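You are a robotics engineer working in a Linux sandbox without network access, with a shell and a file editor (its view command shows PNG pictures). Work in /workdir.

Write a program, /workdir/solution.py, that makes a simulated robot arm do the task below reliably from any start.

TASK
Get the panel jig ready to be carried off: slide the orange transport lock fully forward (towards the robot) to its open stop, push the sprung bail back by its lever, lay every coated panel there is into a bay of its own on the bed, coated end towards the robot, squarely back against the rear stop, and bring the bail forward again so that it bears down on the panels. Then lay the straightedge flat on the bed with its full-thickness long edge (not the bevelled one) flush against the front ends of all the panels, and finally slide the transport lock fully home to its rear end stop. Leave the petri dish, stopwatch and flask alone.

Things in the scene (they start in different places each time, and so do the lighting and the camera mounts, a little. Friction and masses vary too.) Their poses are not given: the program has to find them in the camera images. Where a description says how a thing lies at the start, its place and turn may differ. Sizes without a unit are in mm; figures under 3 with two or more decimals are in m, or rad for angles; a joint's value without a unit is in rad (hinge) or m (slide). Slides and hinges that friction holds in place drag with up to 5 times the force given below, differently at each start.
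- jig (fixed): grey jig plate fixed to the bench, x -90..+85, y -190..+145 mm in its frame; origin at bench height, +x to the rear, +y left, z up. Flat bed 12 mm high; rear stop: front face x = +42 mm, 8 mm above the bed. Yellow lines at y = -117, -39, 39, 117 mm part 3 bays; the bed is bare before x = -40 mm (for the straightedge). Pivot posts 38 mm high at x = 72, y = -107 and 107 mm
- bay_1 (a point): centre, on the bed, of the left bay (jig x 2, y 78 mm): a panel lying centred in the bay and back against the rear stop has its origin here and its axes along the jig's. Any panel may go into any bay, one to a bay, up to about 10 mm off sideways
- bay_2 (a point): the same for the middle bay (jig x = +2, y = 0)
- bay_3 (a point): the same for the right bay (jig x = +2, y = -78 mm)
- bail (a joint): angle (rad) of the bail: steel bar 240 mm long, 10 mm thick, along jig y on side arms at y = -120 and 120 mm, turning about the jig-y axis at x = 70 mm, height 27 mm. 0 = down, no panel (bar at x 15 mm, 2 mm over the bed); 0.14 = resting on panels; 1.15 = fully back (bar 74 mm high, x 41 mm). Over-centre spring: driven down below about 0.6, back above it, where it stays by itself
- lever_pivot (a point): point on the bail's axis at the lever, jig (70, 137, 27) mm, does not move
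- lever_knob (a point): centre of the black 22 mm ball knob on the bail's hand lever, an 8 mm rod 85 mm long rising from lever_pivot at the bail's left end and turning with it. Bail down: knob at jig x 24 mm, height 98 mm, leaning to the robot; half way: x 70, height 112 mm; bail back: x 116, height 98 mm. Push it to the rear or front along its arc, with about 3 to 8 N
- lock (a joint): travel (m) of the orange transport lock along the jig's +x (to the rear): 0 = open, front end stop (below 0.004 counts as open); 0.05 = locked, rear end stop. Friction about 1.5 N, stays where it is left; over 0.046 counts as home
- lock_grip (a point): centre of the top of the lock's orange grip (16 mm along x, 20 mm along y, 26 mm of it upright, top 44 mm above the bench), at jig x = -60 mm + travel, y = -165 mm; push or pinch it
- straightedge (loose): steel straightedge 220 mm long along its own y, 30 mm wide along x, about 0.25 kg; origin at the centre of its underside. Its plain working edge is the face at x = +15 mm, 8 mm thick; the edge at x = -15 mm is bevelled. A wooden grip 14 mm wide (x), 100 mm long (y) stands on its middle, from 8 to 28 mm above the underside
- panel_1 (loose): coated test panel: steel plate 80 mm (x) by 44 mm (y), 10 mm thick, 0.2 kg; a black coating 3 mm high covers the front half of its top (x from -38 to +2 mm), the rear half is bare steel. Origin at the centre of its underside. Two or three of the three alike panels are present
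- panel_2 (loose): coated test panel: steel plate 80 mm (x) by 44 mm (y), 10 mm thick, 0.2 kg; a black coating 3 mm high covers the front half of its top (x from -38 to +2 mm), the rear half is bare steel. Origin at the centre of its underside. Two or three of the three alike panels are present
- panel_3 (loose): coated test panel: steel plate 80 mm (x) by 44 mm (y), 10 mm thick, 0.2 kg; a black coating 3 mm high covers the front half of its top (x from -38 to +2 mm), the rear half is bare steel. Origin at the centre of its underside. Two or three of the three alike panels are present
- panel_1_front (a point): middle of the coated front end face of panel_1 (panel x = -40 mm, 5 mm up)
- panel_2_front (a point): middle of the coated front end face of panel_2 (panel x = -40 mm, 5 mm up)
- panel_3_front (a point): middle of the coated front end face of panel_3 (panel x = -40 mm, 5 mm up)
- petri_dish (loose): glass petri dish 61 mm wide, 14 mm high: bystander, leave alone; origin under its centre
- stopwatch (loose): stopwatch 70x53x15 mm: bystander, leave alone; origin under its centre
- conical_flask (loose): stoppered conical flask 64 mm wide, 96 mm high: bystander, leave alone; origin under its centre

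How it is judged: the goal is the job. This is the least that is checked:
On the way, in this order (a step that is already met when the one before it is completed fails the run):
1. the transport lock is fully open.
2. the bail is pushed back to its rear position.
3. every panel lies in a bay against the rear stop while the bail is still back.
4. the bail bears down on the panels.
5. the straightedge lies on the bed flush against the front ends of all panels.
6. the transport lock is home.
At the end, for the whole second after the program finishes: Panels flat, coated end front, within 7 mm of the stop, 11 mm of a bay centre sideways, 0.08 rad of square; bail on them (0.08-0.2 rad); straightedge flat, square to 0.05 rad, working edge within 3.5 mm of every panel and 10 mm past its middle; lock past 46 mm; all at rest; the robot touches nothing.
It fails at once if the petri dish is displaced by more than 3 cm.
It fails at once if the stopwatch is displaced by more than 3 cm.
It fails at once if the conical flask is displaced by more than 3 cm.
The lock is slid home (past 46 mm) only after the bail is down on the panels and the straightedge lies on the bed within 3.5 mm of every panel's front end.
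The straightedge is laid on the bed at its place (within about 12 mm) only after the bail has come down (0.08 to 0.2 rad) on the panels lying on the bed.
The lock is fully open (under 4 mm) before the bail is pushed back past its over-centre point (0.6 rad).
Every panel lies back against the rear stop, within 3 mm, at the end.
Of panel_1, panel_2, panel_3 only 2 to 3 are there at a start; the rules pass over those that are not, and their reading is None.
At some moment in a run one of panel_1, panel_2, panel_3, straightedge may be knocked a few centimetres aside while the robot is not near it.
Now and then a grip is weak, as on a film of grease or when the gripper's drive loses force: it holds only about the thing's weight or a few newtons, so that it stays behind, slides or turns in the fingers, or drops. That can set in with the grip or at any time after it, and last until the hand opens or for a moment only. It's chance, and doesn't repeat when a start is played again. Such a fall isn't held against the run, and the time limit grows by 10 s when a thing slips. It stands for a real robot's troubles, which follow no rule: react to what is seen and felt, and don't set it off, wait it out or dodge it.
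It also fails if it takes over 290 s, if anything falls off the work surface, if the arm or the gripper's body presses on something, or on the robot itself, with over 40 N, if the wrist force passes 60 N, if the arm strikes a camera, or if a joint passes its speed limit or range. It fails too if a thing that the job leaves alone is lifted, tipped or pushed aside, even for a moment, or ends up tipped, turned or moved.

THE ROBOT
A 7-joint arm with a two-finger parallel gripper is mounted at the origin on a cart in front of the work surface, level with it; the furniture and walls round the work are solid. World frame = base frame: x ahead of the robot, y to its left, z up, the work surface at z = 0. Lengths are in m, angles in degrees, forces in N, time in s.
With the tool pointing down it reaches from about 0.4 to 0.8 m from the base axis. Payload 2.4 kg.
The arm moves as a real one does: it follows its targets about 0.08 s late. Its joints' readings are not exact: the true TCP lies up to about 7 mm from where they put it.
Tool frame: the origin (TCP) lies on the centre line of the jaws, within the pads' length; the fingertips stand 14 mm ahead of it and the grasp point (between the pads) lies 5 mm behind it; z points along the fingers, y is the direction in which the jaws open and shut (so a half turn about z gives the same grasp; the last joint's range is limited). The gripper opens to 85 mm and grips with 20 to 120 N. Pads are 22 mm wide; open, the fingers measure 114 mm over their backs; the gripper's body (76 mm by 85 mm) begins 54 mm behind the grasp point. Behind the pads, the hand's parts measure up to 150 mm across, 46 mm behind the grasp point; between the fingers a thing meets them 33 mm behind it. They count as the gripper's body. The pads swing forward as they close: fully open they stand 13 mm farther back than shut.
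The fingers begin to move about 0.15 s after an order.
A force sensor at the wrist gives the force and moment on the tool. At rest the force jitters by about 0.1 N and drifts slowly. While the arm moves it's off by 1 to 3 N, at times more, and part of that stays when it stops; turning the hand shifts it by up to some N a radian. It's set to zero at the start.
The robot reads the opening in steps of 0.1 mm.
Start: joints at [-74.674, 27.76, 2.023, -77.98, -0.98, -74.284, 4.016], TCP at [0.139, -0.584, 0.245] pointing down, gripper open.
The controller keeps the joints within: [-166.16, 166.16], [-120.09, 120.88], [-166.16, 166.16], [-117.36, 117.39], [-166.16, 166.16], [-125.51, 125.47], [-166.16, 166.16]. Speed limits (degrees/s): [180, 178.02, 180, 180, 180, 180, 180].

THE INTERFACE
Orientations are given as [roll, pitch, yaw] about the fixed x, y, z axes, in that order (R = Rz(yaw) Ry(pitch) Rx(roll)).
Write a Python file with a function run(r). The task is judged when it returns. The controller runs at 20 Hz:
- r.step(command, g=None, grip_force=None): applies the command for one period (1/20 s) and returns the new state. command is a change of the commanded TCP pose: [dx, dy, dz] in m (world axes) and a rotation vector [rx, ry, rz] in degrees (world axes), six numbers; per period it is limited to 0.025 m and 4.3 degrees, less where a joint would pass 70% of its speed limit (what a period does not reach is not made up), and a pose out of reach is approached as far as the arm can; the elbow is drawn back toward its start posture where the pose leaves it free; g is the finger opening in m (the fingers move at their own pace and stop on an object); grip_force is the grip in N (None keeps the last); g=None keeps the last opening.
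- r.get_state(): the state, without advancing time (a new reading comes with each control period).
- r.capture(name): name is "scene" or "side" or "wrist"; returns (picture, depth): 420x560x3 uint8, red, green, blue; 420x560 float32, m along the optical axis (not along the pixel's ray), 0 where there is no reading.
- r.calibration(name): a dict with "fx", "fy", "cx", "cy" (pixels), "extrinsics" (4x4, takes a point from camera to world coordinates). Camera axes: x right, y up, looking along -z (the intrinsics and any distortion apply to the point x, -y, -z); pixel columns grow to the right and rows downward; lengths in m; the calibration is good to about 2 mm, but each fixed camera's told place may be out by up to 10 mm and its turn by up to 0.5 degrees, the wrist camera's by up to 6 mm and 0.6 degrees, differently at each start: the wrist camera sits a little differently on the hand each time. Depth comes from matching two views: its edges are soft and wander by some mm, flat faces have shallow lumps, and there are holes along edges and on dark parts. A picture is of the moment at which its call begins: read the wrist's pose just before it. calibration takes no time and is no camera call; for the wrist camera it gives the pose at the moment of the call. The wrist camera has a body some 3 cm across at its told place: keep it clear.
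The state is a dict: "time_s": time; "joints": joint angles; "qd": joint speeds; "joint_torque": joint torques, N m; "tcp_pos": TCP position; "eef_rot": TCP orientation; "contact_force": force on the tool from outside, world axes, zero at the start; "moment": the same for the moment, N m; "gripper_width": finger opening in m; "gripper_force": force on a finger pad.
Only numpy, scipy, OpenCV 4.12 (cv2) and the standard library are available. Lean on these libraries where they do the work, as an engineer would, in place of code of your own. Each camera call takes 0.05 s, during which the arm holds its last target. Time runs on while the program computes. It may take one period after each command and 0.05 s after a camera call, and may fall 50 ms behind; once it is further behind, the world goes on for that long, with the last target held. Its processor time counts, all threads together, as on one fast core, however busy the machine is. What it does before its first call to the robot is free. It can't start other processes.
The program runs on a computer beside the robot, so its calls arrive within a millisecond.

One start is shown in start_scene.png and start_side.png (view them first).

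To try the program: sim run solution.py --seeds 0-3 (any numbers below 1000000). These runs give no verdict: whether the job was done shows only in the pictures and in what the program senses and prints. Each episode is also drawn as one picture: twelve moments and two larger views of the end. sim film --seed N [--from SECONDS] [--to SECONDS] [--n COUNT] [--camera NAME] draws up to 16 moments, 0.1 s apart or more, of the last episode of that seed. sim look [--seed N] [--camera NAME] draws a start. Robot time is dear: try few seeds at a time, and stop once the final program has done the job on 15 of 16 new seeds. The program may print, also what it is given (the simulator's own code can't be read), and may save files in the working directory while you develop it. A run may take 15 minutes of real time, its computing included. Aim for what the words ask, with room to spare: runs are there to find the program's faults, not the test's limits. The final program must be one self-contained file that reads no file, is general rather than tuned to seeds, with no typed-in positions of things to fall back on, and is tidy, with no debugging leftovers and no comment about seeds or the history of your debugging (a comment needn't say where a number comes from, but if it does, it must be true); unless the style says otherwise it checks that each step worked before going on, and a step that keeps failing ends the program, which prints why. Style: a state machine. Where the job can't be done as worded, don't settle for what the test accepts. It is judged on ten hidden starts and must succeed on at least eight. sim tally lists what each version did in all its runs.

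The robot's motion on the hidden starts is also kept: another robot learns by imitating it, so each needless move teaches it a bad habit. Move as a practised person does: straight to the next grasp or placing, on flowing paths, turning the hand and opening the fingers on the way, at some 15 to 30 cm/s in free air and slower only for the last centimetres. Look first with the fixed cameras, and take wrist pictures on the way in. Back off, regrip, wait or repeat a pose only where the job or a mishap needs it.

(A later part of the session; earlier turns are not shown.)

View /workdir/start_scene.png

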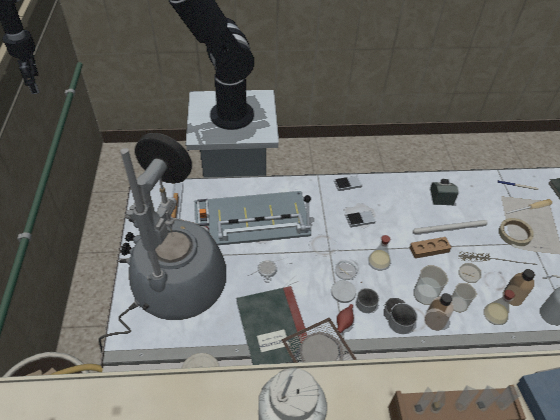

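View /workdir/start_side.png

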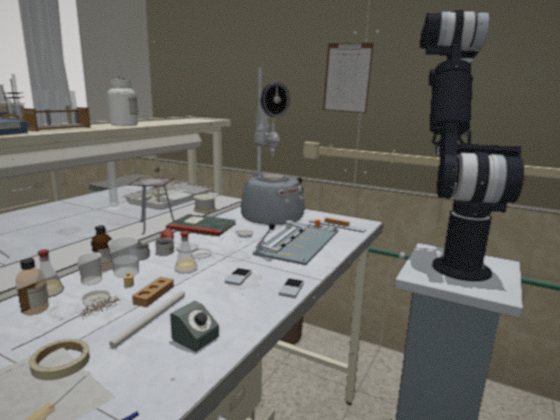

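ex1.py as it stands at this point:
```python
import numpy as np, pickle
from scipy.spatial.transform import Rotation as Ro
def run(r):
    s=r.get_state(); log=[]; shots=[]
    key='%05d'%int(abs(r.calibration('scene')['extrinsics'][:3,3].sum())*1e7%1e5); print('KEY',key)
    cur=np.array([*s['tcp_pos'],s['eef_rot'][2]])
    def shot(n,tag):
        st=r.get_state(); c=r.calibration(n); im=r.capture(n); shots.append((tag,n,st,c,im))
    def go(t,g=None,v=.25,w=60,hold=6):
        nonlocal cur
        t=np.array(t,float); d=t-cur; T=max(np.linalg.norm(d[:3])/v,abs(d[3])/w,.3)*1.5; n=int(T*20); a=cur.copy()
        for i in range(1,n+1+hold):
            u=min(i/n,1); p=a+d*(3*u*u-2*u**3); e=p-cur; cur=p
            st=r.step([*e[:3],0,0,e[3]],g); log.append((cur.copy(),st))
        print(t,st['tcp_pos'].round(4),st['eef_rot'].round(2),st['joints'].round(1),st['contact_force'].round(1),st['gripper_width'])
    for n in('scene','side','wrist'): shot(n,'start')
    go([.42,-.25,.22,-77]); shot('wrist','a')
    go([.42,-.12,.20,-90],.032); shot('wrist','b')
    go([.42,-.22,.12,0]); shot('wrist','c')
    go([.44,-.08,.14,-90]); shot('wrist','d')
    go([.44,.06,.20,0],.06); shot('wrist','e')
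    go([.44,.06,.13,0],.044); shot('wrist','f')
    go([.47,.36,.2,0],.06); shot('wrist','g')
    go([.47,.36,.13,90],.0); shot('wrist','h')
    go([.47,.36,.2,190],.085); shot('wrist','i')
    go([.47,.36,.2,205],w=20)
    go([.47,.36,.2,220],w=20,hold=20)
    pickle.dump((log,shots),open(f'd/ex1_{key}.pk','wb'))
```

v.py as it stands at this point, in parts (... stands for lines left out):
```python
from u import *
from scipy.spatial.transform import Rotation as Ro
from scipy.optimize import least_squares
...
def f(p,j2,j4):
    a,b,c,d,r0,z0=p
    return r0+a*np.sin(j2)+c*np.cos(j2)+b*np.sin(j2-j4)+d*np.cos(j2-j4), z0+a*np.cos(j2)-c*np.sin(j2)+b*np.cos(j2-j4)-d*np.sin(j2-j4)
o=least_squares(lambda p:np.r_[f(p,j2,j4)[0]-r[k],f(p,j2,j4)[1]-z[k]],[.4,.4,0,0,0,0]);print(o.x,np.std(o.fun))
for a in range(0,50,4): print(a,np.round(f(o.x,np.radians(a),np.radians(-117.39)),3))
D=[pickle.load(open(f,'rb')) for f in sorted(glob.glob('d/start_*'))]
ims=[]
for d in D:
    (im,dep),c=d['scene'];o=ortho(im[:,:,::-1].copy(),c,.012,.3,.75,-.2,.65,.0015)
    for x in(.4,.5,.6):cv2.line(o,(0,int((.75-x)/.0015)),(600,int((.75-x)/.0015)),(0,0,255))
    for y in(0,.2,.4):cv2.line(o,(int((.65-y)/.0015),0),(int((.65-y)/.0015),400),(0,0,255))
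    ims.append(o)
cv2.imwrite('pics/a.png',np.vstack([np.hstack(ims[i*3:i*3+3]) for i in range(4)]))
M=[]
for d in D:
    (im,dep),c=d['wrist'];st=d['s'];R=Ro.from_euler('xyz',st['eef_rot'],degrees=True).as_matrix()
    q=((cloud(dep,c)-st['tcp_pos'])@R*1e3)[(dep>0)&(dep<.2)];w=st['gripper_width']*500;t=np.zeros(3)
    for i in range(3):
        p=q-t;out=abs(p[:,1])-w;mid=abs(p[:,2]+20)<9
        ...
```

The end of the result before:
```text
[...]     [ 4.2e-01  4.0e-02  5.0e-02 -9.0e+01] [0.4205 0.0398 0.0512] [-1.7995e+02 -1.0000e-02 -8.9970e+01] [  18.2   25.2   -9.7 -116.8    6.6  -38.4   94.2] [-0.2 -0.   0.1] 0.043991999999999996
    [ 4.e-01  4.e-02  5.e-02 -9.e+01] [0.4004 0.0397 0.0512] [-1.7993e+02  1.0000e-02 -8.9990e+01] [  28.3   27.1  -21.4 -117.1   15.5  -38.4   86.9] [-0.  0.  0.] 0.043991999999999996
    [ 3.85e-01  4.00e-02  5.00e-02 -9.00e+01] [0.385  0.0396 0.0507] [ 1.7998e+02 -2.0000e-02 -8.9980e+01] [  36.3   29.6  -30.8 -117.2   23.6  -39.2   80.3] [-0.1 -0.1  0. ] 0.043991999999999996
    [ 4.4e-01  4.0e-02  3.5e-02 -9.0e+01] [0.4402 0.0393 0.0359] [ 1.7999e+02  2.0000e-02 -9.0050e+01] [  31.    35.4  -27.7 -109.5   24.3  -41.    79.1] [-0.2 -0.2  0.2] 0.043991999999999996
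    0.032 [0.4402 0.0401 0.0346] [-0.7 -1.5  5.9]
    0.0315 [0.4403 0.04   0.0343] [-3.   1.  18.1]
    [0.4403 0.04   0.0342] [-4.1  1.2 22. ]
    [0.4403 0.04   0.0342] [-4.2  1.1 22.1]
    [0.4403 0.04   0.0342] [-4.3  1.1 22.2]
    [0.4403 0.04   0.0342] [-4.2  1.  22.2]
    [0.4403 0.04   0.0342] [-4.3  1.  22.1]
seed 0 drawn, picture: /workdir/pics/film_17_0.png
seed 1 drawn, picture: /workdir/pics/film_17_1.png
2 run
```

```bash
cd /workdir; cat > p1.py <<'E'
"""Make the panel jig ready to be carried off.

The fixed cameras give the layout, the wrist camera the exact poses on the way in, and
the wrist force the last millimetres. `Job` is the state machine that ties them together.

Lengths are in mm and angles in degrees, except at the calls to the robot. Poses are 4x4
matrices with z measured from the bench. The "hand" frame is the tool frame turned upright:
origin at the TCP, x towards the wrist camera, y along the jaws' travel, z up the hand.
"""
from collections import Counter, deque
from dataclasses import dataclass

import cv2
import numpy as np
from scipy import ndimage
from scipy.spatial.transform import Rotation

cv2.setNumThreads(1)

# The jig, in its own frame. Rectangles are (x_min, x_max, y_min, y_max).
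BED, BED_Z = (-90, 85, -190, 145), 12
STOP_X = 42
BAY_X, BAYS_Y = 2, (-78, 78, 0)
PIVOT_X, PIVOT_Z = 70, 27
LEVER_Y, LEVER_LENGTH, LEVER_LEAN, KNOB_RADIUS = 137, 85, -32.8, 11
BAR_ARM, BAR_LEAN, BAR_RADIUS = 55.6, -98.3, 5
BAIL_DOWN, BAIL_ON_PANELS, BAIL_BACK = 0.0, 8.0, 65.9
LOCK_X, LOCK_Y, LOCK_TOP, LOCK_LENGTH, LOCK_TRAVEL = -60, -165, 44, 16, 50
PANEL_LENGTH = 80
WORKING_EDGE_X, WOOD_TOP = 15, 28

# The hand.
PAD_HALF_WIDTH, PAD_LENGTH = 11, 37.5
UPRIGHT = np.diag([1.0, -1.0, -1.0, 1.0])
REACH = (250, 850)


# ---------------------------------------------------------------- geometry

def frame(x=0.0, y=0.0, z=0.0, yaw=0.0, tilt_x=0.0, tilt_y=0.0):
    """The pose turned by `yaw` about z and then tilted by a rotation vector."""
    pose = np.eye(4)
    turns = Rotation.from_rotvec([[tilt_x, tilt_y, 0], [0, 0, yaw]], degrees=True).as_matrix()
    pose[:3, :3] = turns[0] @ turns[1]
    pose[:3, 3] = x, y, z
    return pose


def coords(pose, near_yaw=0.0):
    """The arguments of `frame` for a pose, with the yaw nearest to `near_yaw`."""
    x, y, z, w = Rotation.from_matrix(pose[:3, :3]).as_quat()
    yaw = np.degrees(2 * np.arctan2(z, w))
    axis = np.array([-pose[1, 2], pose[0, 2]])
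    tilt = axis / max(np.linalg.norm(axis), 1e-9) * tilt_of(pose)
    return np.array([*pose[:3, 3], near_yaw + wrap(yaw - near_yaw), *tilt])


def tilt_of(pose):
    return np.degrees(np.arccos(np.clip(pose[2, 2], -1, 1)))


def wrap(angle):
    return (angle + 180) % 360 - 180


def within(base, pose):
    """`pose` as seen from the frame `base`."""
    return np.linalg.solve(base, pose)


def place(pose, points):
    return np.asarray(points) @ pose[:3, :3].T + pose[:3, 3]


def local(pose, points):
    return (np.asarray(points) - pose[:3, 3]) @ pose[:3, :3]


def apart(a, b):
    """Horizontal distance between two poses."""
    return np.linalg.norm(a[:2, 3] - b[:2, 3])


def inside(rect, points, margin=0.0):
    x, y = points[..., 0], points[..., 1]
    return ((x > rect[0] - margin) & (x < rect[1] + margin)
            & (y > rect[2] - margin) & (y < rect[3] + margin))


def grid(rect, z, step):
    """Points covering a rectangle at height z, indexed [x, y]."""
    x, y = np.meshgrid(np.arange(rect[0], rect[1] + 1e-6, step),
                       np.arange(rect[2], rect[3] + 1e-6, step), indexing="ij")
    return np.stack([x, y, np.full_like(x, z)], axis=-1)


def patches(*faces):
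    return np.vstack([grid(rect, z, 2.5).reshape(-1, 3) for rect, z in faces])


def on_arc(radius, angle, y):
    """Jig-frame point at `radius` from the bail's axis, `angle` rearwards of upright."""
    angle = np.radians(angle)
    return np.array([PIVOT_X + radius * np.sin(angle), y, PIVOT_Z + radius * np.cos(angle)])


def tip_depth(opening):
    """How far the fingertips stand below the TCP; they swing on an arc as the jaws open."""
    return np.sqrt(57.1 ** 2 - (opening / 2 - 5) ** 2) - 42.7


def robust_solve(matrix, values, scale, prior=0.0):
    """Linear least squares with Cauchy weights; `prior` holds unobserved unknowns at zero."""
    weights = 1 / (1 + (values / (3 * scale)) ** 2)
    damping = np.eye(matrix.shape[1]) * (prior + 1e-6)
    for _ in range(6):
        weighted = matrix.T * weights
        solution = np.linalg.solve(weighted @ matrix + damping, weighted @ values)
        weights = 1 / (1 + ((values - matrix @ solution) / scale) ** 2)
    return solution


@dataclass(frozen=True, eq=False)
class Part:
    """A loose thing: how it looks from above and how it may be gripped."""
    name: str
    outline: tuple        # of the steel's top face
    top: float            # height of that face
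    surface: np.ndarray   # points on the upper faces, well clear of their edges
    width: float          # between the pads
    tip_z: float          # height of the fingertips over its underside when gripped
    grip_yaws: tuple
    grip_shifts: tuple    # along the hand's x, best first
    openings: tuple       # on the way in, best first


PANEL = Part("panel", (-40, 40, -22, 22), 10,
             patches(((-32, -4, -15, 15), 13), ((8, 35, -16, 16), 10)),
             width=44, tip_z=2.0, grip_yaws=(0,),
             grip_shifts=(-3, -10, -17, -24, 6, 14, 22), openings=(58, 52))
STRAIGHTEDGE = Part("straightedge", (-11.5, 15, -110, 110), 8,
                    patches(((-5, 7.5, -102, -64), 8), ((-5, 7.5, 64, 102), 8)),
                    width=14, tip_z=16.0, grip_yaws=(-90, 90),
                    grip_shifts=(0, -10, 10, -20, 20), openings=(32, 24))


# ---------------------------------------------------------------- perception

class View:
    """One picture with a 3-D point for each pixel, levelled so that the bench is z = 0."""

    def __init__(self, picture, depth, lens, camera, jig=None, hand=None):
        self.picture, self.lens, self.hand = picture, lens, hand
        self.depth = cv2.medianBlur(depth, 3) * np.float32(1000)
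        self.depth[self.depth == 0] = np.nan
        self.camera = camera
        self.floor = self._level(jig)
        if hand is not None:
            self.hand = frame(z=-self.floor) @ hand

    def _level(self, jig):
        """Correct the camera's pose by the bench's plane; return that plane's told height."""
        points = self.cloud(6).reshape(-1, 3)
        radius = np.hypot(points[:, 0], points[:, 1])
        points = points[(abs(points[:, 2]) < 40) & (radius > REACH[0]) & (radius < REACH[1])]
        if len(points) < 100:
            return 0.0
        error = points[:, 2] - support(jig, points)
        counts, edges = np.histogram(error, 40, (-30, 30))
        mode = edges[np.argmax(ndimage.gaussian_filter1d(counts * 1.0, 1))] + 0.75
        centre = points.mean(axis=0) if self.hand is None else self.hand[:3, 3]
        matrix = np.c_[points[:, :2] - centre[:2], np.ones(len(points))]
        noise = 3.0 if self.hand is None else 0.7
        slope_x, slope_y, rest = robust_solve(matrix, error - mode, noise)
        tilt = frame(tilt_x=-np.degrees(slope_y), tilt_y=np.degrees(slope_x))
        self.camera = frame(*centre - [0, 0, mode + rest]) @ tilt @ frame(*-centre) @ self.camera
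        return mode + rest

    def points_at(self, rows, cols):
        lens, depth = self.lens, self.depth[rows, cols]
        return place(self.camera, np.stack([(cols - lens["cx"]) / lens["fx"] * depth,
                                            (lens["cy"] - rows) / lens["fy"] * depth, -depth], -1))

    def cloud(self, stride):
        height, width = self.depth.shape
        return self.points_at(*np.mgrid[:height:stride, :width:stride])

    def pixels(self, points):
        """Row and column where each point appears, and whether that is in the picture."""
        lens, seen = self.lens, local(self.camera, points)
        ahead = np.maximum(-seen[..., 2], 1.0)
        cols = np.rint(lens["cx"] + lens["fx"] * seen[..., 0] / ahead).astype(int)
        rows = np.rint(lens["cy"] - lens["fy"] * seen[..., 1] / ahead).astype(int)
        height, width = self.depth.shape
        shown = (rows >= 0) & (rows < height) & (cols >= 0) & (cols < width)
        return rows * shown, cols * shown, shown

    def rise(self, pose, points):
        """How far what is seen at points of the frame `pose` lies above them (NaN: unknown)."""
        rows, cols, shown = self.pixels(place(pose, points))
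        height = local(pose, self.points_at(rows, cols))[..., 2]
        return np.where(shown, height - points[..., 2], np.nan)

    def shade(self, points):
        """Log brightness at world points."""
        rows, cols, _ = self.pixels(points)
        return np.log(cv2.cvtColor(self.picture, cv2.COLOR_RGB2GRAY)[rows, cols] + 10.0)

    def coloured(self, saturation):
        """Mask of the orange and brown pixels."""
        hsv = cv2.cvtColor(cv2.blur(self.picture, (3, 3)), cv2.COLOR_RGB2HSV)
        return cv2.inRange(hsv, (3, saturation, 25), (19, 255, 255))

    def solid_points(self):
        """What the wrist camera sees, less the hand itself and the smear along depth edges."""
        points = self.cloud(3)
        depth = np.nan_to_num(self.depth[::3, ::3])
        sharp = cv2.morphologyEx(depth, cv2.MORPH_GRADIENT, np.ones((3, 3))) < 15
        points = points[sharp & (depth > 0)]
        near = local(self.hand, points)
        return points[~(inside((-45, 45, -85, 85), near) & (near[:, 2] > -22))]


def support(jig, points):
    """Height of the bench or the bed under each point."""
    if jig is None:
        return np.zeros(points.shape[:-1])
    return BED_Z * inside(BED, local(jig, points))


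def mount_error(depth, lens, camera_in_hand, opening):
    """Where the wrist camera's told mount makes the pads appear, less where they are."""
    rows, cols = np.nonzero((depth > 0) & (depth < 0.2))
    d = depth[rows, cols] * 1000
    points = place(camera_in_hand, np.c_[(cols - lens["cx"]) / lens["fx"] * d,
                                         (lens["cy"] - rows) / lens["fy"] * d, -d])
    pad_back = PAD_LENGTH - tip_depth(opening)
    error = np.zeros(3)
    for window in (9, 9, 4, 3):
        x, y, z = (points - error).T
        middle = abs(z - pad_back + PAD_LENGTH / 2) < 9
        behind_face = abs(y) - opening / 2
        faces = middle & (abs(x + 1) < 4) & (abs(behind_face) < window)
        shift = np.mean([np.median(side * behind_face[faces & (side * y > 0)]) for side in (1, -1)])
        in_pad = abs(abs(y - shift) - opening / 2 - 3.5) < 2
        flank = x[in_pad & middle & (abs(x - PAD_HALF_WIDTH) < window)]
        across = np.median(flank) - PAD_HALF_WIDTH
        back = z[in_pad & (abs(x - across - 2) < 6) & (abs(z - pad_back) < window)]
        error += across, shift, np.median(back) - pad_back
    return error


def fit_outline(view, pose, rect, top, span):
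    """Slide and turn `pose` until a top face's outline meets the steps down seen within `span`.

    Returns the new pose and the share of the outline that was found in place.
    """
    step, drop, run = 0.5, 3.0, 6
    xs, ys = np.arange(rect[0] + 4, rect[1] - 3, 2.0), np.arange(rect[2] + 4, rect[3] - 3, 2.0)
    samples = np.array([(x, y, top, 0, side, 0) for y, side in zip(rect[2:], (-1, 1)) for x in xs]
                       + [(x, y, top, side, 0, 0) for x, side in zip(rect[:2], (-1, 1)) for y in ys])
    points, normals = samples[:, :3], samples[:, 3:]
    offsets = np.arange(-span - run * step, span + run * step, step)
    rise = view.rise(pose, points[:, None] + offsets[:, None] * normals[:, None])
    on, off = (rise > -drop) & (rise < 5.5), rise <= -drop
    sums = np.lib.stride_tricks.sliding_window_view
    before = sums(on, run, axis=1).sum(-1)[:, :-run]
    after = sums(off, run, axis=1).sum(-1)[:, run:]
    last_on = on[:, run - 1:-run] & ~sums(on, 3, axis=1).any(-1)[:, run:2 - run + 1]
    edge = last_on & (before >= run - 2) & (after >= 2)
    offsets = offsets[run - 1:-run] + step / 2
    found = offsets[np.argmin(np.where(edge, abs(offsets), np.inf), axis=1)]
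    # A side wall that faces the camera hides its top edge by a little.
    sight = local(pose, view.camera[:3, 3]) - points
    found -= drop * np.maximum((sight * normals).sum(1) / sight[:, 2], 0)
    seen = edge.any(axis=1)
    if seen.sum() < 8:
        return pose, 0.0
    lever = (points[:, 0] * normals[:, 1] - points[:, 1] * normals[:, 0]) / 50
    matrix = np.c_[normals[:, :2], lever][seen]
    dx, dy, turn = solution = robust_solve(matrix, found[seen], span / 4, prior=0.3)
    share = np.sum(abs(found[seen] - matrix @ solution) < 2) / len(points)
    return pose @ frame(dx, dy, 0, np.degrees(turn / 50)), share


def fit_surface(view, pose, part, span):
    """Lift and tilt `pose` until the part's upper faces meet what is seen within `span`."""
    rise = view.rise(pose, part.surface)
    seen = abs(rise) < span
    if seen.sum() < 20:
        return pose
    matrix = np.c_[part.surface[seen, :2], np.ones(seen.sum())]
    slope_x, slope_y, dz = robust_solve(matrix, rise[seen], span / 6, prior=0.01)
    return pose @ frame(z=dz, tilt_x=np.degrees(slope_y), tilt_y=-np.degrees(slope_x))


def shown_share(view, pose, part):
    """Share of a part's upper faces that nothing hides from the camera."""
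    return np.mean(view.rise(pose, part.surface) < 8)


def fit_part(view, part, guess):
    """The exact pose of a part that lies near `guess`, or None if it is not there."""
    pose = guess
    for span in (10, 6, 3):
        pose = fit_surface(view, pose, part, span)
        pose, share = fit_outline(view, pose, part.outline, part.top, span)
    rise = view.rise(pose, part.surface)
    matching = np.sum(abs(rise) < 1.8)
    if share > 0.2 and matching > max(0.2 * len(rise), 0.8 * np.sum(rise < 4)):
        return pose
    return None


def fit_jig(view, guess):
    """The jig's pose corrected by the edges of its bed, or None if too few are seen."""
    pose = guess
    for span in (22, 8, 3):
        pose, share = fit_outline(view, pose, BED, BED_Z, span)
    return pose if share > 0.12 else None


def best_turns(maps, kernels, yaws, step, size):
    """Correlate maps with kernels, given as functions of part coordinates, at each yaw."""
    cells = grid((-size, size, -size, size), 0, step)
    responses = []
    for yaw in yaws:
        turned = local(frame(yaw=yaw), cells)
        responses.append([cv2.filter2D(image.astype(np.float32), -1, kernel(turned).astype(np.float32))
                          for image, kernel in zip(maps, kernels)])
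    return np.array(responses)


def contrast(plus, minus):
    return plus / plus.sum() - minus / minus.sum()


def find_jig(views):
    """Rough pose of the jig from the fixed cameras: the plate-sized step on the bench."""
    step, yaws = 6, np.arange(-30, 31, 3)
    cells = grid((*REACH, -600, 600), BED_Z, step)
    votes = 0
    for view in views:
        height = view.rise(np.eye(4), cells) + BED_Z
        votes = votes + np.where(abs(height) < 32, np.clip(height / 6 - 1, -1, 1), 0)
    score = best_turns([votes], [lambda p: contrast(inside(BED, p), inside(BED, p, 24) & ~inside(BED, p))],
                       yaws, step, 240)[:, 0]
    k, i, j = np.unravel_index(np.argmax(score), score.shape)
    return frame(*cells[i, j, :2], 0, yaws[k]) if score[k, i, j] > len(views) * 0.7 else None


def find_panels(view, area, jig):
    """Rough poses of the panels in an area, best first: raised oblongs with one dark half."""
    step, yaws = 4, np.arange(0, 180, 12)
    cells = grid(area, 0, step)
    cells[..., 2] = support(jig, cells) + 12
    rise = view.rise(np.eye(4), cells) + 12
    known = np.isfinite(rise)
    rise = rise[tuple(ndimage.distance_transform_edt(~known, return_distances=False, return_indices=True))]
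    raised = np.where(rise < 30, np.clip((rise - 2) / 6, 0, 1), 0)
    plate = PANEL.outline
    kernels = (lambda p: contrast(inside(plate, p, -2), inside(plate, p, 14) & ~inside(plate, p, 5)),
               lambda p: contrast(inside((6, 38, -18, 18), p), inside((-36, 0, -18, 18), p)))
    shape, halves = best_turns([raised, view.shade(cells)], kernels, yaws, step, 64).swapaxes(0, 1)
    score = np.where((shape > 0.5) & (abs(halves) > 0.2), shape + 0.4 * np.minimum(abs(halves), 1.5), 0)
    panels = []
    while score.max() > 0.8:
        k, i, j = np.unravel_index(np.argmax(score), score.shape)
        pose = frame(*cells[i, j] - [0, 0, 12], yaws[k] + (0 if halves[k, i, j] > 0 else 180))
        panels.append(pose)
        if DBG is not None: DBG.append((cells[i,j,:2].tolist(),round(float(shape[k,i,j]),2),round(float(halves[k,i,j]),2)))
        score[:, inside(plate, local(pose, cells), 18)] = 0
    return panels
DBG=None

def fit_panels(view, centre, jig):
    """Exact poses of the panels that the wrist camera sees around a point."""
    x, y = centre[:2, 3]
    panels = []
    for guess in find_panels(view, (x - 150, x + 150, y - 150, y + 150), jig):
        rise = view.rise(guess, PANEL.surface)
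        if np.any(abs(rise) < 20):
            pose = fit_part(view, PANEL, guess @ frame(z=np.median(rise[abs(rise) < 20])))
            if pose is not None:
                panels.append(pose)
    return panels


def near_lock(jig, points):
    return inside((LOCK_X, LOCK_X + LOCK_TRAVEL, LOCK_Y, LOCK_Y), local(jig, points), 15)


def find_straightedge(view, jig):
    """Rough pose of the straightedge, up to a half turn: the wooden bar nearest the jig."""
    rows, cols = np.nonzero(view.coloured(90))
    points = view.points_at(rows, cols)
    radius = np.hypot(points[:, 0], points[:, 1])
    keep = ((points[:, 2] > 12) & (points[:, 2] < 80) & (radius < REACH[1]) & (radius > REACH[0])
            & ~(near_lock(jig, points) & (points[:, 2] < LOCK_TOP + 3)))
    mask = np.zeros(view.depth.shape, np.uint8)
    mask[rows[keep], cols[keep]] = 1
    _, labels = cv2.connectedComponents(cv2.dilate(mask, np.ones((3, 3))))
    points, labels = points[keep], labels[rows[keep], cols[keep]]
    bars = []
    for label in np.flatnonzero(np.bincount(labels, minlength=1) > 25):
        blob = points[labels == label]
        axis = cv2.fitLine(blob.astype(np.float32), cv2.DIST_HUBER, 0, 0.01, 0.01).ravel()[:3]
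        pose = frame(*blob.mean(axis=0), np.degrees(np.arctan2(-axis[0], axis[1])))
        pose = pose @ frame(tilt_x=np.degrees(np.arcsin(axis[2])))
        blob = local(pose, blob)
        top = np.percentile(blob[:, 2], 80)
        low, high = np.percentile(blob[blob[:, 2] > top - 3], (2, 98), axis=0)
        if 50 < high[1] - low[1] < 125:
            bars.append(pose @ frame(*(low + high)[:2] / 2, top - WOOD_TOP))
    return min(bars, key=lambda bar: apart(bar, jig), default=None)


def fit_straightedge(view, guess):
    """Exact pose of the straightedge, +x towards the edge that keeps its full thickness."""
    pose = fit_surface(view, guess, STRAIGHTEDGE, 6)
    strip = patches(((10, 12.5, -102, -64), STRAIGHTEDGE.top), ((10, 12.5, 64, 102), STRAIGHTEDGE.top))
    choices = [pose, pose @ frame(yaw=180)]
    sags = [view.rise(choice, strip) for choice in choices]
    sags = [np.mean(sag[abs(sag) < 10]) if np.any(abs(sag) < 10) else np.nan for sag in sags]
    if DBG is not None: DBG.append(np.round(sags,2))
    if not abs(sags[0] - sags[1]) > 0.7:
        return None
    return fit_part(view, STRAIGHTEDGE, choices[np.argmax(sags)])


def lock_travel(view, jig):
    """How far the lock stands from its open stop, or None if its grip is not seen."""
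    points = local(jig, view.points_at(*np.nonzero(view.coloured(110))))
    top = points[near_lock(np.eye(4), points) & (abs(points[:, 2] - LOCK_TOP) < 2.5), 0]
    if len(top) < 40:
        return None
    low, high = np.percentile(top, (3, 97))
    return (low + high) / 2 - LOCK_X if high - low > 0.65 * LOCK_LENGTH else None


def bail_angle(view, jig):
    """The bail's angle from its bar, or None if the bar is not seen."""
    points = local(jig, view.cloud(3).reshape(-1, 3))
    points = points[inside((0, PIVOT_X - 15, -110, 110), points)]
    angles = np.arange(BAIL_DOWN - 3, BAIL_BACK + 4, 0.5)
    radius = np.hypot(points[:, 0] - PIVOT_X, points[:, 2] - PIVOT_Z)
    points = points[abs(radius - BAR_ARM) < BAR_RADIUS - 1]
    counts = []
    for angle in angles:
        x, _, z = (points - on_arc(BAR_ARM, BAR_LEAN + angle, 0)).T
        counts.append(np.sum(np.exp(-(np.hypot(x, z) - BAR_RADIUS) ** 2)[z > 2]))
    return angles[np.argmax(counts)] if max(counts) > 20 else None

E
cat > t1.py <<'E'
import p1,time,pickle,glob
from p1 import *
np.set_printoptions(suppress=True,precision=1,linewidth=200)
def mm(E): E=E.copy();E[:3,3]*=1000;return E
def hand(s):
    T=np.eye(4);T[:3,:3]=Rotation.from_euler('xyz',s['eef_rot'],degrees=True).as_matrix();T[:3,3]=s['tcp_pos']*1000;return T@UPRIGHT
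D=[pickle.load(open(f,'rb')) for f in sorted(glob.glob('d/start_*'))]
for d in D:
    t=time.time();V=[View(*d[n][0],d[n][1],mm(d[n][1]['extrinsics'])) for n in('scene','side')]
    jig=find_jig(V);t1=time.time();print('JIG',coords(jig)[:4],round(t1-t,3),'mount',mount_error(d['wrist'][0][1],d['wrist'][1],within(hand(d['s']),mm(d['wrist'][1]['extrinsics'])),85.4))
    for v in V:
        p1.DBG=[];t=time.time();P=find_panels(v,(*REACH,-600,650),jig);print('  ',[(a,round(coords(p)[3])) for a,p in zip(p1.DBG,P)],round(time.time()-t,3))
    s=[find_straightedge(v,jig) for v in V];print('   se',[None if a is None else coords(a) for a in s])
for f in sorted(glob.glob('d/ex[12]_*')):
    log,shots=pickle.load(open(f,'rb'));print(f)
    if 'ex1' in f:
        V=[View(*s[4],s[3],mm(s[3]['extrinsics'])) for s in shots[:2]];jig=find_jig(V);globals()['J'+f[-8:-3]]=jig;shots=shots[2:]
    jig=globals()['J'+f[-8:-3]];print(coords(jig))
    s=shots[0];C=within(hand(s[2]),mm(s[3]['extrinsics']));e=mount_error(s[4][1],s[3],C,85.4);print(e)
    for s in shots[1:]:
        t=time.time();H=hand(s[2]);v=View(*s[4],s[3],H@frame(*-e)@C,jig,H);t1=time.time();j=fit_jig(v,jig);t2=time.time()
        if j is not None: jig=j
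        p1.DBG=[]
        print(s[0],'floor %.1f'%v.floor,'handz %.1f'%v.hand[2,3],None if j is None else coords(j)[[0,1,3]].round(2),'lock',lock_travel(v,jig),'bail',bail_angle(v,jig),'t',round(t1-t,3),round(t2-t1,3),round(time.time()-t2,3))
        t=time.time();g=find_straightedge(v,jig)
        if g is not None:
            q=fit_straightedge(v,g);print('    se',coords(g),None if q is None else coords(q),p1.DBG,round(time.time()-t,3))
        p1.DBG=[];t=time.time();P=fit_panels(v,H,jig)
        if p1.DBG:print('    P',[coords(p) for p in P],[a[1:] for a in p1.DBG],round(time.time()-t,3))
E
OMP_NUM_THREADS=1 python3 t1.py
```

```text
JIG [478.  42.   0.  -6.] 0.244 mount [-2.3 -1.5  2.7]
   [(([602.0, 344.0], 0.81, -0.79), -84), (([490.0, 372.0], 0.79, -0.81), -24), (([470.0, 268.0], 0.71, -0.77), -108), (([774.0, 364.0], 0.76, 0.46), 168)] 0.482
   [(([470.0, 272.0], 0.83, -1.02), -108), (([602.0, 348.0], 0.69, -1.0), -72), (([490.0, 372.0], 0.68, -1.0), -24)] 0.447
   se [None, array([792. , 154.3, -14.6, -78.3,  -0. ,   0. ])]
JIG [502.  60.   0.   0.] 0.187 mount [-4.  -0.1  0.2]
   [(([482.0, 336.0], 0.82, -1.24), -168), (([522.0, 436.0], 0.74, 1.29), 36), (([414.0, 476.0], 0.69, 1.19), 12), (([802.0, 360.0], 0.74, -0.38), -36)] 0.431
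   [(([418.0, 484.0], 0.83, 1.24), 24), (([486.0, 344.0], 0.81, -1.16), -180), (([526.0, 440.0], 0.78, 1.18), 36)] 0.47
   se [array([629.5, 552.5,  -8. ,  33.2,   2. ,   1.3]), array([803.4, 158.3, -14. , -74. ,  -0. ,   0. ])]
JIG [436.   6.   0.   6.] 0.2 mount [1.1 0.1 2.7]
   [(([430.0, 532.0], 0.78, 1.05), 96), (([390.0, 308.0], 0.57, -1.09), -36)] 0.443
   [(([430.0, 540.0], 0.88, 1.08), 96), (([390.0, 316.0], 0.66, -0.88), -24), (([518.0, -276.0], 0.69, 0.63), 12)] 0.443
   se [array([793.7, 147.4, -10.5, -75.6,   0.9,  -3.5]), array([ 455. , -227.7,    1.9,   30. ,    5.6,    3.2])]
JIG [460. -18.   0.   3.] 0.201 mount [-1.5  4.7  2.4]
   [(([518.0, 332.0], 0.85, -1.15), -96), (([538.0, 208.0], 0.74, 1.04), 36), (([790.0, 360.0], 0.72, 0.63), 156)] 0.452
   [(([506.0, 336.0], 0.89, -1.0), -84), (([630.0, 596.0], 0.66, -0.4), -12)] 0.436
   se [array([799. , 148.2, -11.1, -76.8,   0.8,  -3.4]), array([ 445.3, -244.9,   -3.6,  -30.5,    5.5,   -3.2])]
JIG [472.   0.   0.  -6.] 0.211 mount [ 1.9  0.6 -4. ]
   [(([466.0, 460.0], 0.89, 0.82), 72), (([478.0, 264.0], 0.83, 0.8), 48), (([526.0, 404.0], 0.63, -0.9), -108), (([774.0, 344.0], 0.64, 0.43), 168)] 0.434
   [(([474.0, 472.0], 0.89, 0.73), 84), (([486.0, 276.0], 0.78, 0.74), 48), (([534.0, 416.0], 0.75, -0.62), -108)] 0.434
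   se [array([787.6, 146.8, -11. , -81. ,  -0.8,   5.1]), array([ 492.7, -228.3,   -8.5, -102.4,    0.4,    1.9])]
JIG [496.  66.   0.   0.] 0.194 mount [ 4.5 -0.8 -2. ]
   [(([530.0, 276.0], 0.83, 1.19), 84), (([562.0, 432.0], 0.76, 1.26), 96), (([390.0, 360.0], 0.68, -1.29), -24)] 0.449
   [(([518.0, 300.0], 0.92, 0.98), 84), (([550.0, 448.0], 0.84, 1.05), 96), (([386.0, 376.0], 0.85, -1.01), -24), (([806.0, 600.0], 0.67, 0.43), 132), (([686.0, -20.0], 0.57, 0.65), 120), (([626.0, 604.0], 0.61, -0.54), -12), (([638.0, 532.0], 0.63, -0.44), -12)] 0.424
   se [array([795. , 143.8, -12.8, -75.7,   0.6,  -2.2]), array([792.8, 153.3, -14.2, -79.7,   0. ,  -0.2])]
JIG [472.  66.   0.   3.] 0.183 mount [ 0.7 -1.3  5. ]
   [(([570.0, 348.0], 0.88, 0.86), 24), (([446.0, 332.0], 0.87, 0.82), 132), (([506.0, 452.0], 0.84, -0.87), -84)] 0.414
   [(([430.0, 344.0], 0.84, 1.12), 132), (([498.0, 464.0], 0.75, -1.17), -84), (([554.0, 364.0], 0.77, 0.99), 24), (([638.0, 532.0], 0.65, -0.4), -12), (([774.0, -48.0], 0.62, -0.45), -12)] 0.442
   se [array([634. , 544. ,  -3. ,  29.9,  -2.1,  -1.2]), array([ 444.1, -163.2,   -8.1,  -74.3,    0.5,   -1.7])]
JIG [472.  90.   0.   0.] 0.202 mount [0.4 2.2 1.9]
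   [(([430.0, 416.0], 0.83, -0.76), -12), (([446.0, 516.0], 0.69, 0.55), 60)] 0.475
   [(([434.0, 420.0], 0.86, -1.01), -12), (([454.0, 516.0], 0.73, 1.17), 60), (([638.0, 528.0], 0.65, -0.42), -36), (([634.0, 608.0], 0.59, -0.53), -12)] 0.458
   se [array([789.4, 156.2, -10. , -81.3,  -0. ,   0.1]), array([624.2, 554.4,  -8.6,  26. ,  -3.3,  -1.6])]
JIG [466.  12.   0.   0.] 0.196 mount [-0.8  2.8  2.4]
   [(([546.0, 444.0], 0.78, -0.88), -24), (([458.0, 236.0], 0.74, 0.89), 72), (([494.0, 368.0], 0.68, 0.85), 132)] 0.491
   [(([474.0, 364.0], 0.88, 0.66), 144), (([526.0, 452.0], 0.78, 0.72), 0), (([438.0, 232.0], 0.64, 0.76), 72)] 0.43
   se [array([795.5, 143.7, -13. , -77.6,   0.2,  -1. ]), array([ 439. , -210.9,   -2. ,   -8.4,    7.7,   -1.1])]
JIG [502. 144.   0.  -3.] 0.176 mount [-3.3  4.2 -2.8]
   [(([542.0, 436.0], 0.79, -0.79), -72), (([426.0, 648.0], 0.73, -0.31), -180), (([790.0, 372.0], 0.68, 0.37), 156)] 0.471
   [(([570.0, 360.0], 0.79, 0.54), 24), (([538.0, 448.0], 0.81, -0.32), -60)] 0.492
   se [array([794.2, 161.9,  -8.8, -78.9,   1.1,  -5.4]), array([ 464.2, -209. ,  -10.1,  -99.3,   -0.2,   -1.3])]
JIG [484. -18.   0.  -3.] 0.215 mount [ 0.8 -1.7  2.8]
   [(([510.0, 340.0], 0.84, 1.19), 60), (([442.0, 484.0], 0.79, -1.23), -120), (([778.0, 372.0], 0.51, 0.91), 144), (([626.0, 532.0], 0.61, 0.51), 168)] 0.49
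   [(([510.0, 352.0], 0.88, 0.68), 72), (([446.0, 492.0], 0.87, -0.65), -108)] 0.492
   se [array([793.8, 156.2,  -7.7, -77.6,  -0.2,   0.8]), array([ 445.2, -250.7,   -7.4,  -67.8,    0.2,   -0.6])]
JIG [466. -12.   0.  -3.] 0.216 mount [-4.2 -0.8 -0.7]
   [(([518.0, 368.0], 0.87, -1.26), -24), (([402.0, 220.0], 0.74, 1.23), 24), (([790.0, 340.0], 0.59, 0.59), 0)] 0.309
   [(([526.0, 388.0], 0.82, -0.41), -24), (([414.0, 244.0], 0.69, 0.71), 36)] 0.343
   se [array([790.6, 143.1,  -9.5, -79.3,  -0.5,   2.7]), array([632.7, 551.9,  -7.8,  32. ,   2.6,   1.6])]
d/ex1_09969.pk
[460. -18.   0.   3.  -0.   0.]
[-1.4  4.6  1.8]
a floor 0.4 handz 220.6 [462.4 -28.    6.7] lock 46.06575281563434 bail None t 0.002 0.018 0.006
    se [ 441.3 -279.8    0.4  -89.5    0.    -0. ] [ 441.2 -280.6    0.4   90.2   -1.     0.1] [array([-1.8, -0.2])] 0.019
b floor 0.6 handz 200.3 [462.1 -26.8   6.7] lock 46.57745201730098 bail 0.5 t 0.002 0.021 0.007
    se [ 441.2 -274.6    0.1  -90.    -0.    -0.2] None [array([nan, -4.])] 0.013
c floor -0.0 handz 121.1 [462.7 -26.9   6.6] lock 46.59593154856583 bail 0.0 t 0.004 0.026 0.011
    se [ 441.6 -278.4    0.3  -89.5   -0.     0.1] [ 439.7 -279.3    0.3   90.    -0.1    0.1] [array([-1.6, -0.2])] 0.024
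d floor 0.2 handz 140.5 [461.2 -26.3   6.9] lock 46.98677850440306 bail 0.0 t 0.003 0.023 0.009
e floor 0.6 handz 200.9 [461.5 -28.7   7.4] lock None bail 0.0 t 0.003 0.023 0.01
    P [] [(0.63, -0.91)] 0.126
f floor 0.2 handz 130.5 [461.2 -29.1   7.4] lock None bail 0.0 t 0.004 0.024 0.012
    P [array([522.1, 215.7,   0.2,  38.4,   0.2,   0.2])] [(0.61, 1.12)] 0.108
g floor -0.0 handz 201.2 [462.2 -27.5   6.7] lock None bail None t 0.002 0.018 0.005
    se [616.7 550.6  -5.6  10.2  -0.5  -0.1] None [array([ nan, -0.2])] 0.009
    P [array([507.7, 341.9,   0.2, -91.3,   0.1,  -0. ]), array([522.5, 217. ,   0.3,  40. ,  -0.1,   0.2])] [(1.0, -0.66), (0.82, 0.59)] 0.097
h floor -0.2 handz 130.8 None lock None bail None t 0.002 0.02 0.005
    P [array([506.7, 340.1,   0.2, -92.5,  -0.2,   0.1])] [(0.95, -0.7)] 0.117
i floor 0.2 handz 201.5 [458.3 -28.4   6.7] lock None bail None t 0.002 0.022 0.008
    P [array([507.1, 339.8,   0.2, -91.2,   0.2,  -0.2]), array([521.5, 216.2,   0.2,  40.5,  -0.4,  -0.1])] [(0.99, -0.84), (0.82, 0.99)] 0.137
d/ex1_47038.pk
[478.  42.   0.  -6.  -0.   0.]
[-2.3 -1.5  2.6]
a floor -1.1 handz 222.1 [485.2  30.7  -5.2] lock 46.86978102876155 bail None t 0.003 0.025 0.009
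    se [ 508.8 -269.     0.5  -92.7   -0.    -0.3] [ 509.4 -269.6    0.4   86.9   -0.7    0.1] [array([-1.8, -0.1])] 0.02
b floor -0.8 handz 201.7 [484.9  31.3  -5.1] lock 46.93674990222222 bail 0.0 t 0.003 0.025 0.009
    se [ 508.5 -267.9    0.4  -92.9   -0.    -0.2] [ 509.  -268.7    0.3   87.2   -0.2   -0. ] [array([-1.1,  0.1])] 0.021
    P [] [(0.86, -0.22)] 0.127
c floor -1.1 handz 122.2 [486.1  30.8  -5. ] lock 45.48138091345912 bail 0.0 t 0.003 0.026 0.01
    se [ 509.2 -267.9    0.4  -92.9    0.     0. ] [ 509.  -268.7    0.7   87.    -0.3   -0.2] [array([-1.7,  0. ])] 0.024
d floor -1.0 handz 141.6 [484.8  31.2  -5.2] lock 46.84934280340133 bail 0.0 t 0.003 0.025 0.009
e floor -0.8 handz 202.3 [484.8  32.8  -4.7] lock 45.37102165646044 bail 0.0 t 0.003 0.025 0.01
f floor -0.8 handz 131.5 [484.7  29.2  -4.8] lock None bail 0.0 t 0.004 0.027 0.013
g floor -1.3 handz 202.5 [485.4  29.9  -4.8] lock None bail None t 0.004 0.027 0.009
    se [616.6 553.4  -5.5  11.   -0.1  -0. ] None [array([nan, 0.3])] 0.012
    P [array([488.9, 367.3,   0.3, -30. ,   0. ,   0.1]), array([ 472.7,  269.5,    0.2, -105.9,   -0.2,    0.3]), array([602.8, 346.1,   0.3, -85.3,  -0.1,   0. ])] [(0.95, -1.31), (1.0, -0.81), (0.75, -1.14)] 0.15
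h floor -1.3 handz 131.9 None lock None bail None t 0.004 0.025 0.008
    P [array([488.5, 366.9,   0.3, -29.8,   0.2,   0.1]), array([602.4, 345.2,   0.2, -84.9,  -0.1,   0.1])] [(0.94, -1.14), (0.75, -1.07)] 0.139
i floor -1.2 handz 202.8 [484.5  29.4  -4.6] lock None bail 0.5 t 0.004 0.027 0.009
    P [array([488.6, 366. ,   0.4, -29.7,  -0.2,   0.4]), array([ 472. ,  267.9,    0.3, -106.6,   -0.1,   -0.2]), array([602.6, 344.6,   0.1, -86.8,   0.1,  -0.3])] [(0.99, -1.21), (0.99, -0.92), (0.74, -1.09)] 0.144
d/ex1_63063.pk
[502.  60.   0.   0.  -0.   0.]
[-4.  -0.1  0.5]
a floor -2.3 handz 223.3 [502.1  50.1   1.5] lock None bail None t 0.004 0.025 0.008
    se [ 457.4 -264.2    0.5  -95.3   -0.    -0.1] [ 456.6 -264.9    0.5   84.9   -0.6    0.1] [array([-1.5, -0.6])] 0.02
b floor -1.9 handz 202.8 [500.8  50.    1.8] lock 42.74633666130862 bail 0.5 t 0.003 0.025 0.009
    se [ 455.8 -263.2    0.6  -95.6    0.     0. ] [ 455.9 -264.4    0.4   84.9   -1.2    0.1] [array([-1.6,  0.1])] 0.029
    P [] [(0.73, 0.65)] 0.125
c floor -2.0 handz 123.1 [502.6  49.9   1.5] lock 43.945997314911324 bail 0.0 t 0.003 0.026 0.009
    se [ 457.5 -263.     0.5  -95.6    0.     0.1] [ 455.8 -263.9    0.4   84.8   -0.     0.1] [array([-1.7, -0.1])] 0.027
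d floor -1.9 handz 142.5 [500.6  49.9   1.7] lock 44.41456524857925 bail 0.5 t 0.003 0.025 0.01
e floor -1.9 handz 203.4 [499.4  49.6   1.9] lock 44.256201093964904 bail 0.5 t 0.004 0.025 0.011
f floor -1.7 handz 132.4 [499.9  48.6   1.9] lock None bail 0.0 t 0.004 0.026 0.012
g floor -2.4 handz 203.6 [499.   48.6   2.1] lock None bail None t 0.004 0.027 0.009
    se [617.8 555.4  -5.4  12.2   0.2   0. ] None [array([ nan, -0.2])] 0.014
    P [array([516.9, 429.6,   0.3,  30.8,  -0.2,   0.1]), array([404.1, 475.7,   0.3,  17. ,  -0.5,  -0. ]), array([ 478.7,  332.6,    0.3, -171.2,    0.3,    0.1])] [(0.98, 1.33), (0.96, 1.29), (0.98, -1.24)] 0.146
h floor -2.2 handz 132.8 None lock None bail None t 0.004 0.024 0.008
    P [array([516.2, 429.6,   0.3,  31.5,  -0.1,  -0. ]), array([ 478.5,  332.3,    0.3, -171.6,    0.2,   -0. ]), array([404.4, 475.4,   0.4,  17.7,   0.2,   0.2])] [(0.99, 1.26), (0.95, -1.25), (0.91, 1.28)] 0.152
i floor -2.2 handz 203.9 [496.4  48.3   1.4] lock None bail 0.0 t 0.004 0.026 0.009
    P [array([404.2, 475.3,   0.4,  17.3,   0.1,   0.2]), array([516.4, 430. ,   0.3,  32.7,  -0.1,  -0.4]), array([ 478.1,  332.5,    0.3, -171.8,   -0.2,   -0.2])] [(0.98, 1.43), (0.99, 1.27), (0.98, -1.25)] 0.146
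d/ex2_09969.pk
[460. -18.   0.   3.  -0.   0.]
[-1.5  4.7  2.4]
a floor -0.3 handz 151.3 [460.  -31.1   7.3] lock 47.91572736189608 bail 0.0 t 0.003 0.024 0.01
b floor -0.7 handz 71.1 [460.2 -30.9   5.2] lock None bail 0.0 t 0.004 0.024 0.011
c floor -1.2 handz 37.1 [459.6 -30.8   5.5] lock None bail 0.0 t 0.003 0.022 0.012
d floor -1.2 handz 35.4 [459.2 -30.4   6.2] lock None bail 0.0 t 0.003 0.023 0.013
d/ex2_47038.pk
[478.  42.   0.  -6.  -0.   0.]
[-2.2 -1.4  2.5]
a floor -0.7 handz 151.7 [485.6  31.4  -5. ] lock 45.43058795610144 bail 0.5 t 0.004 0.024 0.01
b floor -0.8 handz 71.1 [483.7  31.5  -4. ] lock None bail 0.5 t 0.004 0.025 0.024
c floor -1.2 handz 37.1 [483.2  31.6  -3.8] lock None bail 0.5 t 0.004 0.022 0.012
d floor -1.2 handz 23.8 [483.2  31.6  -3.5] lock None bail 0.5 t 0.003 0.02 0.009
```

```bash
cd /workdir; cat > t2.py <<'E'
exec(open('t1.py').read().split("D=[pickle")[0])
out=[]
for key,j0 in (('47038',frame(485,31,0,-5)),('63063',frame(501,50,0,1.7))):
    log,shots=pickle.load(open(f'd/ex1_{key}.pk','rb'));shots=shots[2:]
    s=shots[0];C=within(hand(s[2]),mm(s[3]['extrinsics']));e=mount_error(s[4][1],s[3],C,85.4)
    row=[]
    for s in (shots[2],shots[5],shots[6]):
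        H=hand(s[2]);v=View(*s[4],s[3],H@frame(*-e)@C,j0,H);j=fit_jig(v,j0)
        g=grid((-110,105,-210,165),12,.5);r,c,sh=v.pixels(place(j,g));im=cv2.convertScaleAbs(v.picture[r,c][...,::-1].copy(),alpha=1.5)
        h=v.rise(j,g)
        for x in(-90,85,42,-40):im[int((x+110)*2),::3]=(0,0,255)
        for y in(-190,145,-117,-39,39,117):im[::3,int((y+210)*2)]=(0,0,255)
        row.append(im[::-1,::-1])
        def cross(p,ax0):
            p=np.nan_to_num(p,nan=-12);k=np.flatnonzero((p[1:]>-3)!=(p[:-1]>-3));return (k+.5)/2+ax0
        print(key,s[0],'xedges',[cross(np.nanmedian(h[:,a:a+60],1),-110) for a in(50,250,450,620)],'\n   yedges',[cross(np.nanmedian(h[a:a+60],0),-210) for a in(60,180,320)])
        g2=g.copy();g2[...,2]=20;h2=v.rise(j,g2)
        print('   stop',[cross(np.nanmedian(h2[270:,a:a+60],1),25) for a in(250,400,550)],cross(np.nanmedian(h2[310:322],0),-210))
        p=v.picture[r,c].astype(float);yel=(p[...,0]-p[...,2])/(p.sum(-1)+1)>.15
        for y in(-117,-39,39,117):
            q=g[yel&(abs(g[...,1]-y)<7)]
            if len(q)>20:print('     line',y,q[:,1].mean().round(1),q[:,0].min(),q[:,0].max(),np.degrees(np.polyfit(q[:,0],q[:,1],1)[0]).round(2))
    out.append(np.vstack(row))
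cv2.imwrite('pics/a.png',np.hstack(out))
E
python3 t2.py 2>/dev/null
```

View /workdir/pics/a.png

```text
47038 b xedges [array([-87.8,  84.2]), array([-88.8,  83.2]), array([-89.2,  82.8]), array([-20.2, -18.8])] 
   yedges [array([-190.8,  115.2]), array([-190.2,  120.2]), array([-190.2,  125.8])]
   stop [array([41.2, 54.2]), array([55.8]), array([], dtype=float64)] [-124.2 -112.8 -109.2   -3.8   -1.8  114.2]
     line -117 -117.5 -41.5 11.0 0.35
     line -39 -39.3 -14.0 40.5 0.21
     line 117 116.8 -22.0 9.0 0.89
47038 e xedges [array([-89.2,  82.2]), array([-89.2,  82.8]), array([-89.8,  82.8]), array([-88.8,  83.2])] 
   yedges [array([-188.8,  141.8]), array([-189.8,  141.2]), array([-189.2,  150.2])]
   stop [array([41.2, 52.8]), array([41.2, 52.2]), array([41.2, 52.8])] [-129.8 -118.2 -109.2  106.2  112.8  125.2  143.2  155.8]
     line -117 -119.5 -42.0 40.0 -0.01
     line -39 -41.3 -42.5 39.5 -0.1
     line 39 36.8 -42.0 40.0 -0.01
     line 117 114.9 -42.0 40.0 -0.8
47038 f xedges [array([-89.8,  21.2]), array([-107.2,  -89.2,   82.8]), array([-89.2,  82.8]), array([-89.2,  83.2])] 
   yedges [array([-186.2,  145.2]), array([-169.8,  145.2]), array([-145.8,  155.8])]
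   stop [array([40.8, 52.8]), array([40.8, 52.8]), array([40.8, 52.2])] [-128.2 -116.2 -105.2  109.2  117.2  128.2  150.8]
     line -117 -116.0 -42.5 39.5 0.02
     line -39 -37.9 -42.5 39.5 0.01
     line 39 40.3 -42.5 39.5 0.02
     line 117 118.4 -42.5 40.0 -0.36
63063 b xedges [array([-90.2]), array([-89.2,  81.8]), array([-90.2, -89.8, -89.2,  92.2]), array([-68.2, -64.8, -15.8, -13.8,  22.2,  24.2,  31.8,  36.2,  55.8,  62.8])] 
   yedges [array([-190.8,  106.2]), array([-189.8,  104.8]), array([-191.2,  103.2])]
   stop [array([40.8, 53.2]), array([73.2, 76.2, 76.8]), array([], dtype=float64)] [-125.2 -112.2 -110.2   94.2]
     line -117 -117.0 -42.0 10.5 -0.1
     line -39 -38.8 -27.0 41.0 -0.19
63063 e xedges [array([-89.2,  99.2]), array([-89.2,  82.8]), array([-89.2,  83.2]), array([-88.2,  84.2])] 
   yedges [array([-188.8,  144.2]), array([-188.2,  144.2]), array([-187.8,  155.2])]
   stop [array([41.2, 53.2]), array([42.2, 53.8]), array([41.8, 53.2])] [-128.2 -115.8 -108.2  108.2  116.8  127.2  151.2]
     line -117 -117.8 -42.0 40.5 -0.1
     line -39 -39.4 -41.5 40.5 -0.17
     line 39 39.0 -42.0 40.5 -0.05
     line 117 117.3 -41.5 40.5 -0.52
63063 f xedges [array([-90.8,  79.2]), array([-89.8,  82.8]), array([-88.8,  82.8]), array([-89.8,  83.8])] 
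   yedges [array([-187.2,  145.2]), array([-177.8,  144.2]), array([-162.8,  145.2,  146.8,  162.8])]
   stop [array([40.8, 52.2]), array([40.8, 52.2]), array([41.2, 52.8])] [-128.8 -116.2 -106.8  107.8  117.2  128.8  156.8]
     line -117 -116.9 -43.0 39.5 -0.09
     line -39 -38.5 -42.5 39.5 -0.07
     line 39 39.9 -107.5 39.5 -0.17
     line 117 118.3 -42.0 40.0 -0.42
```

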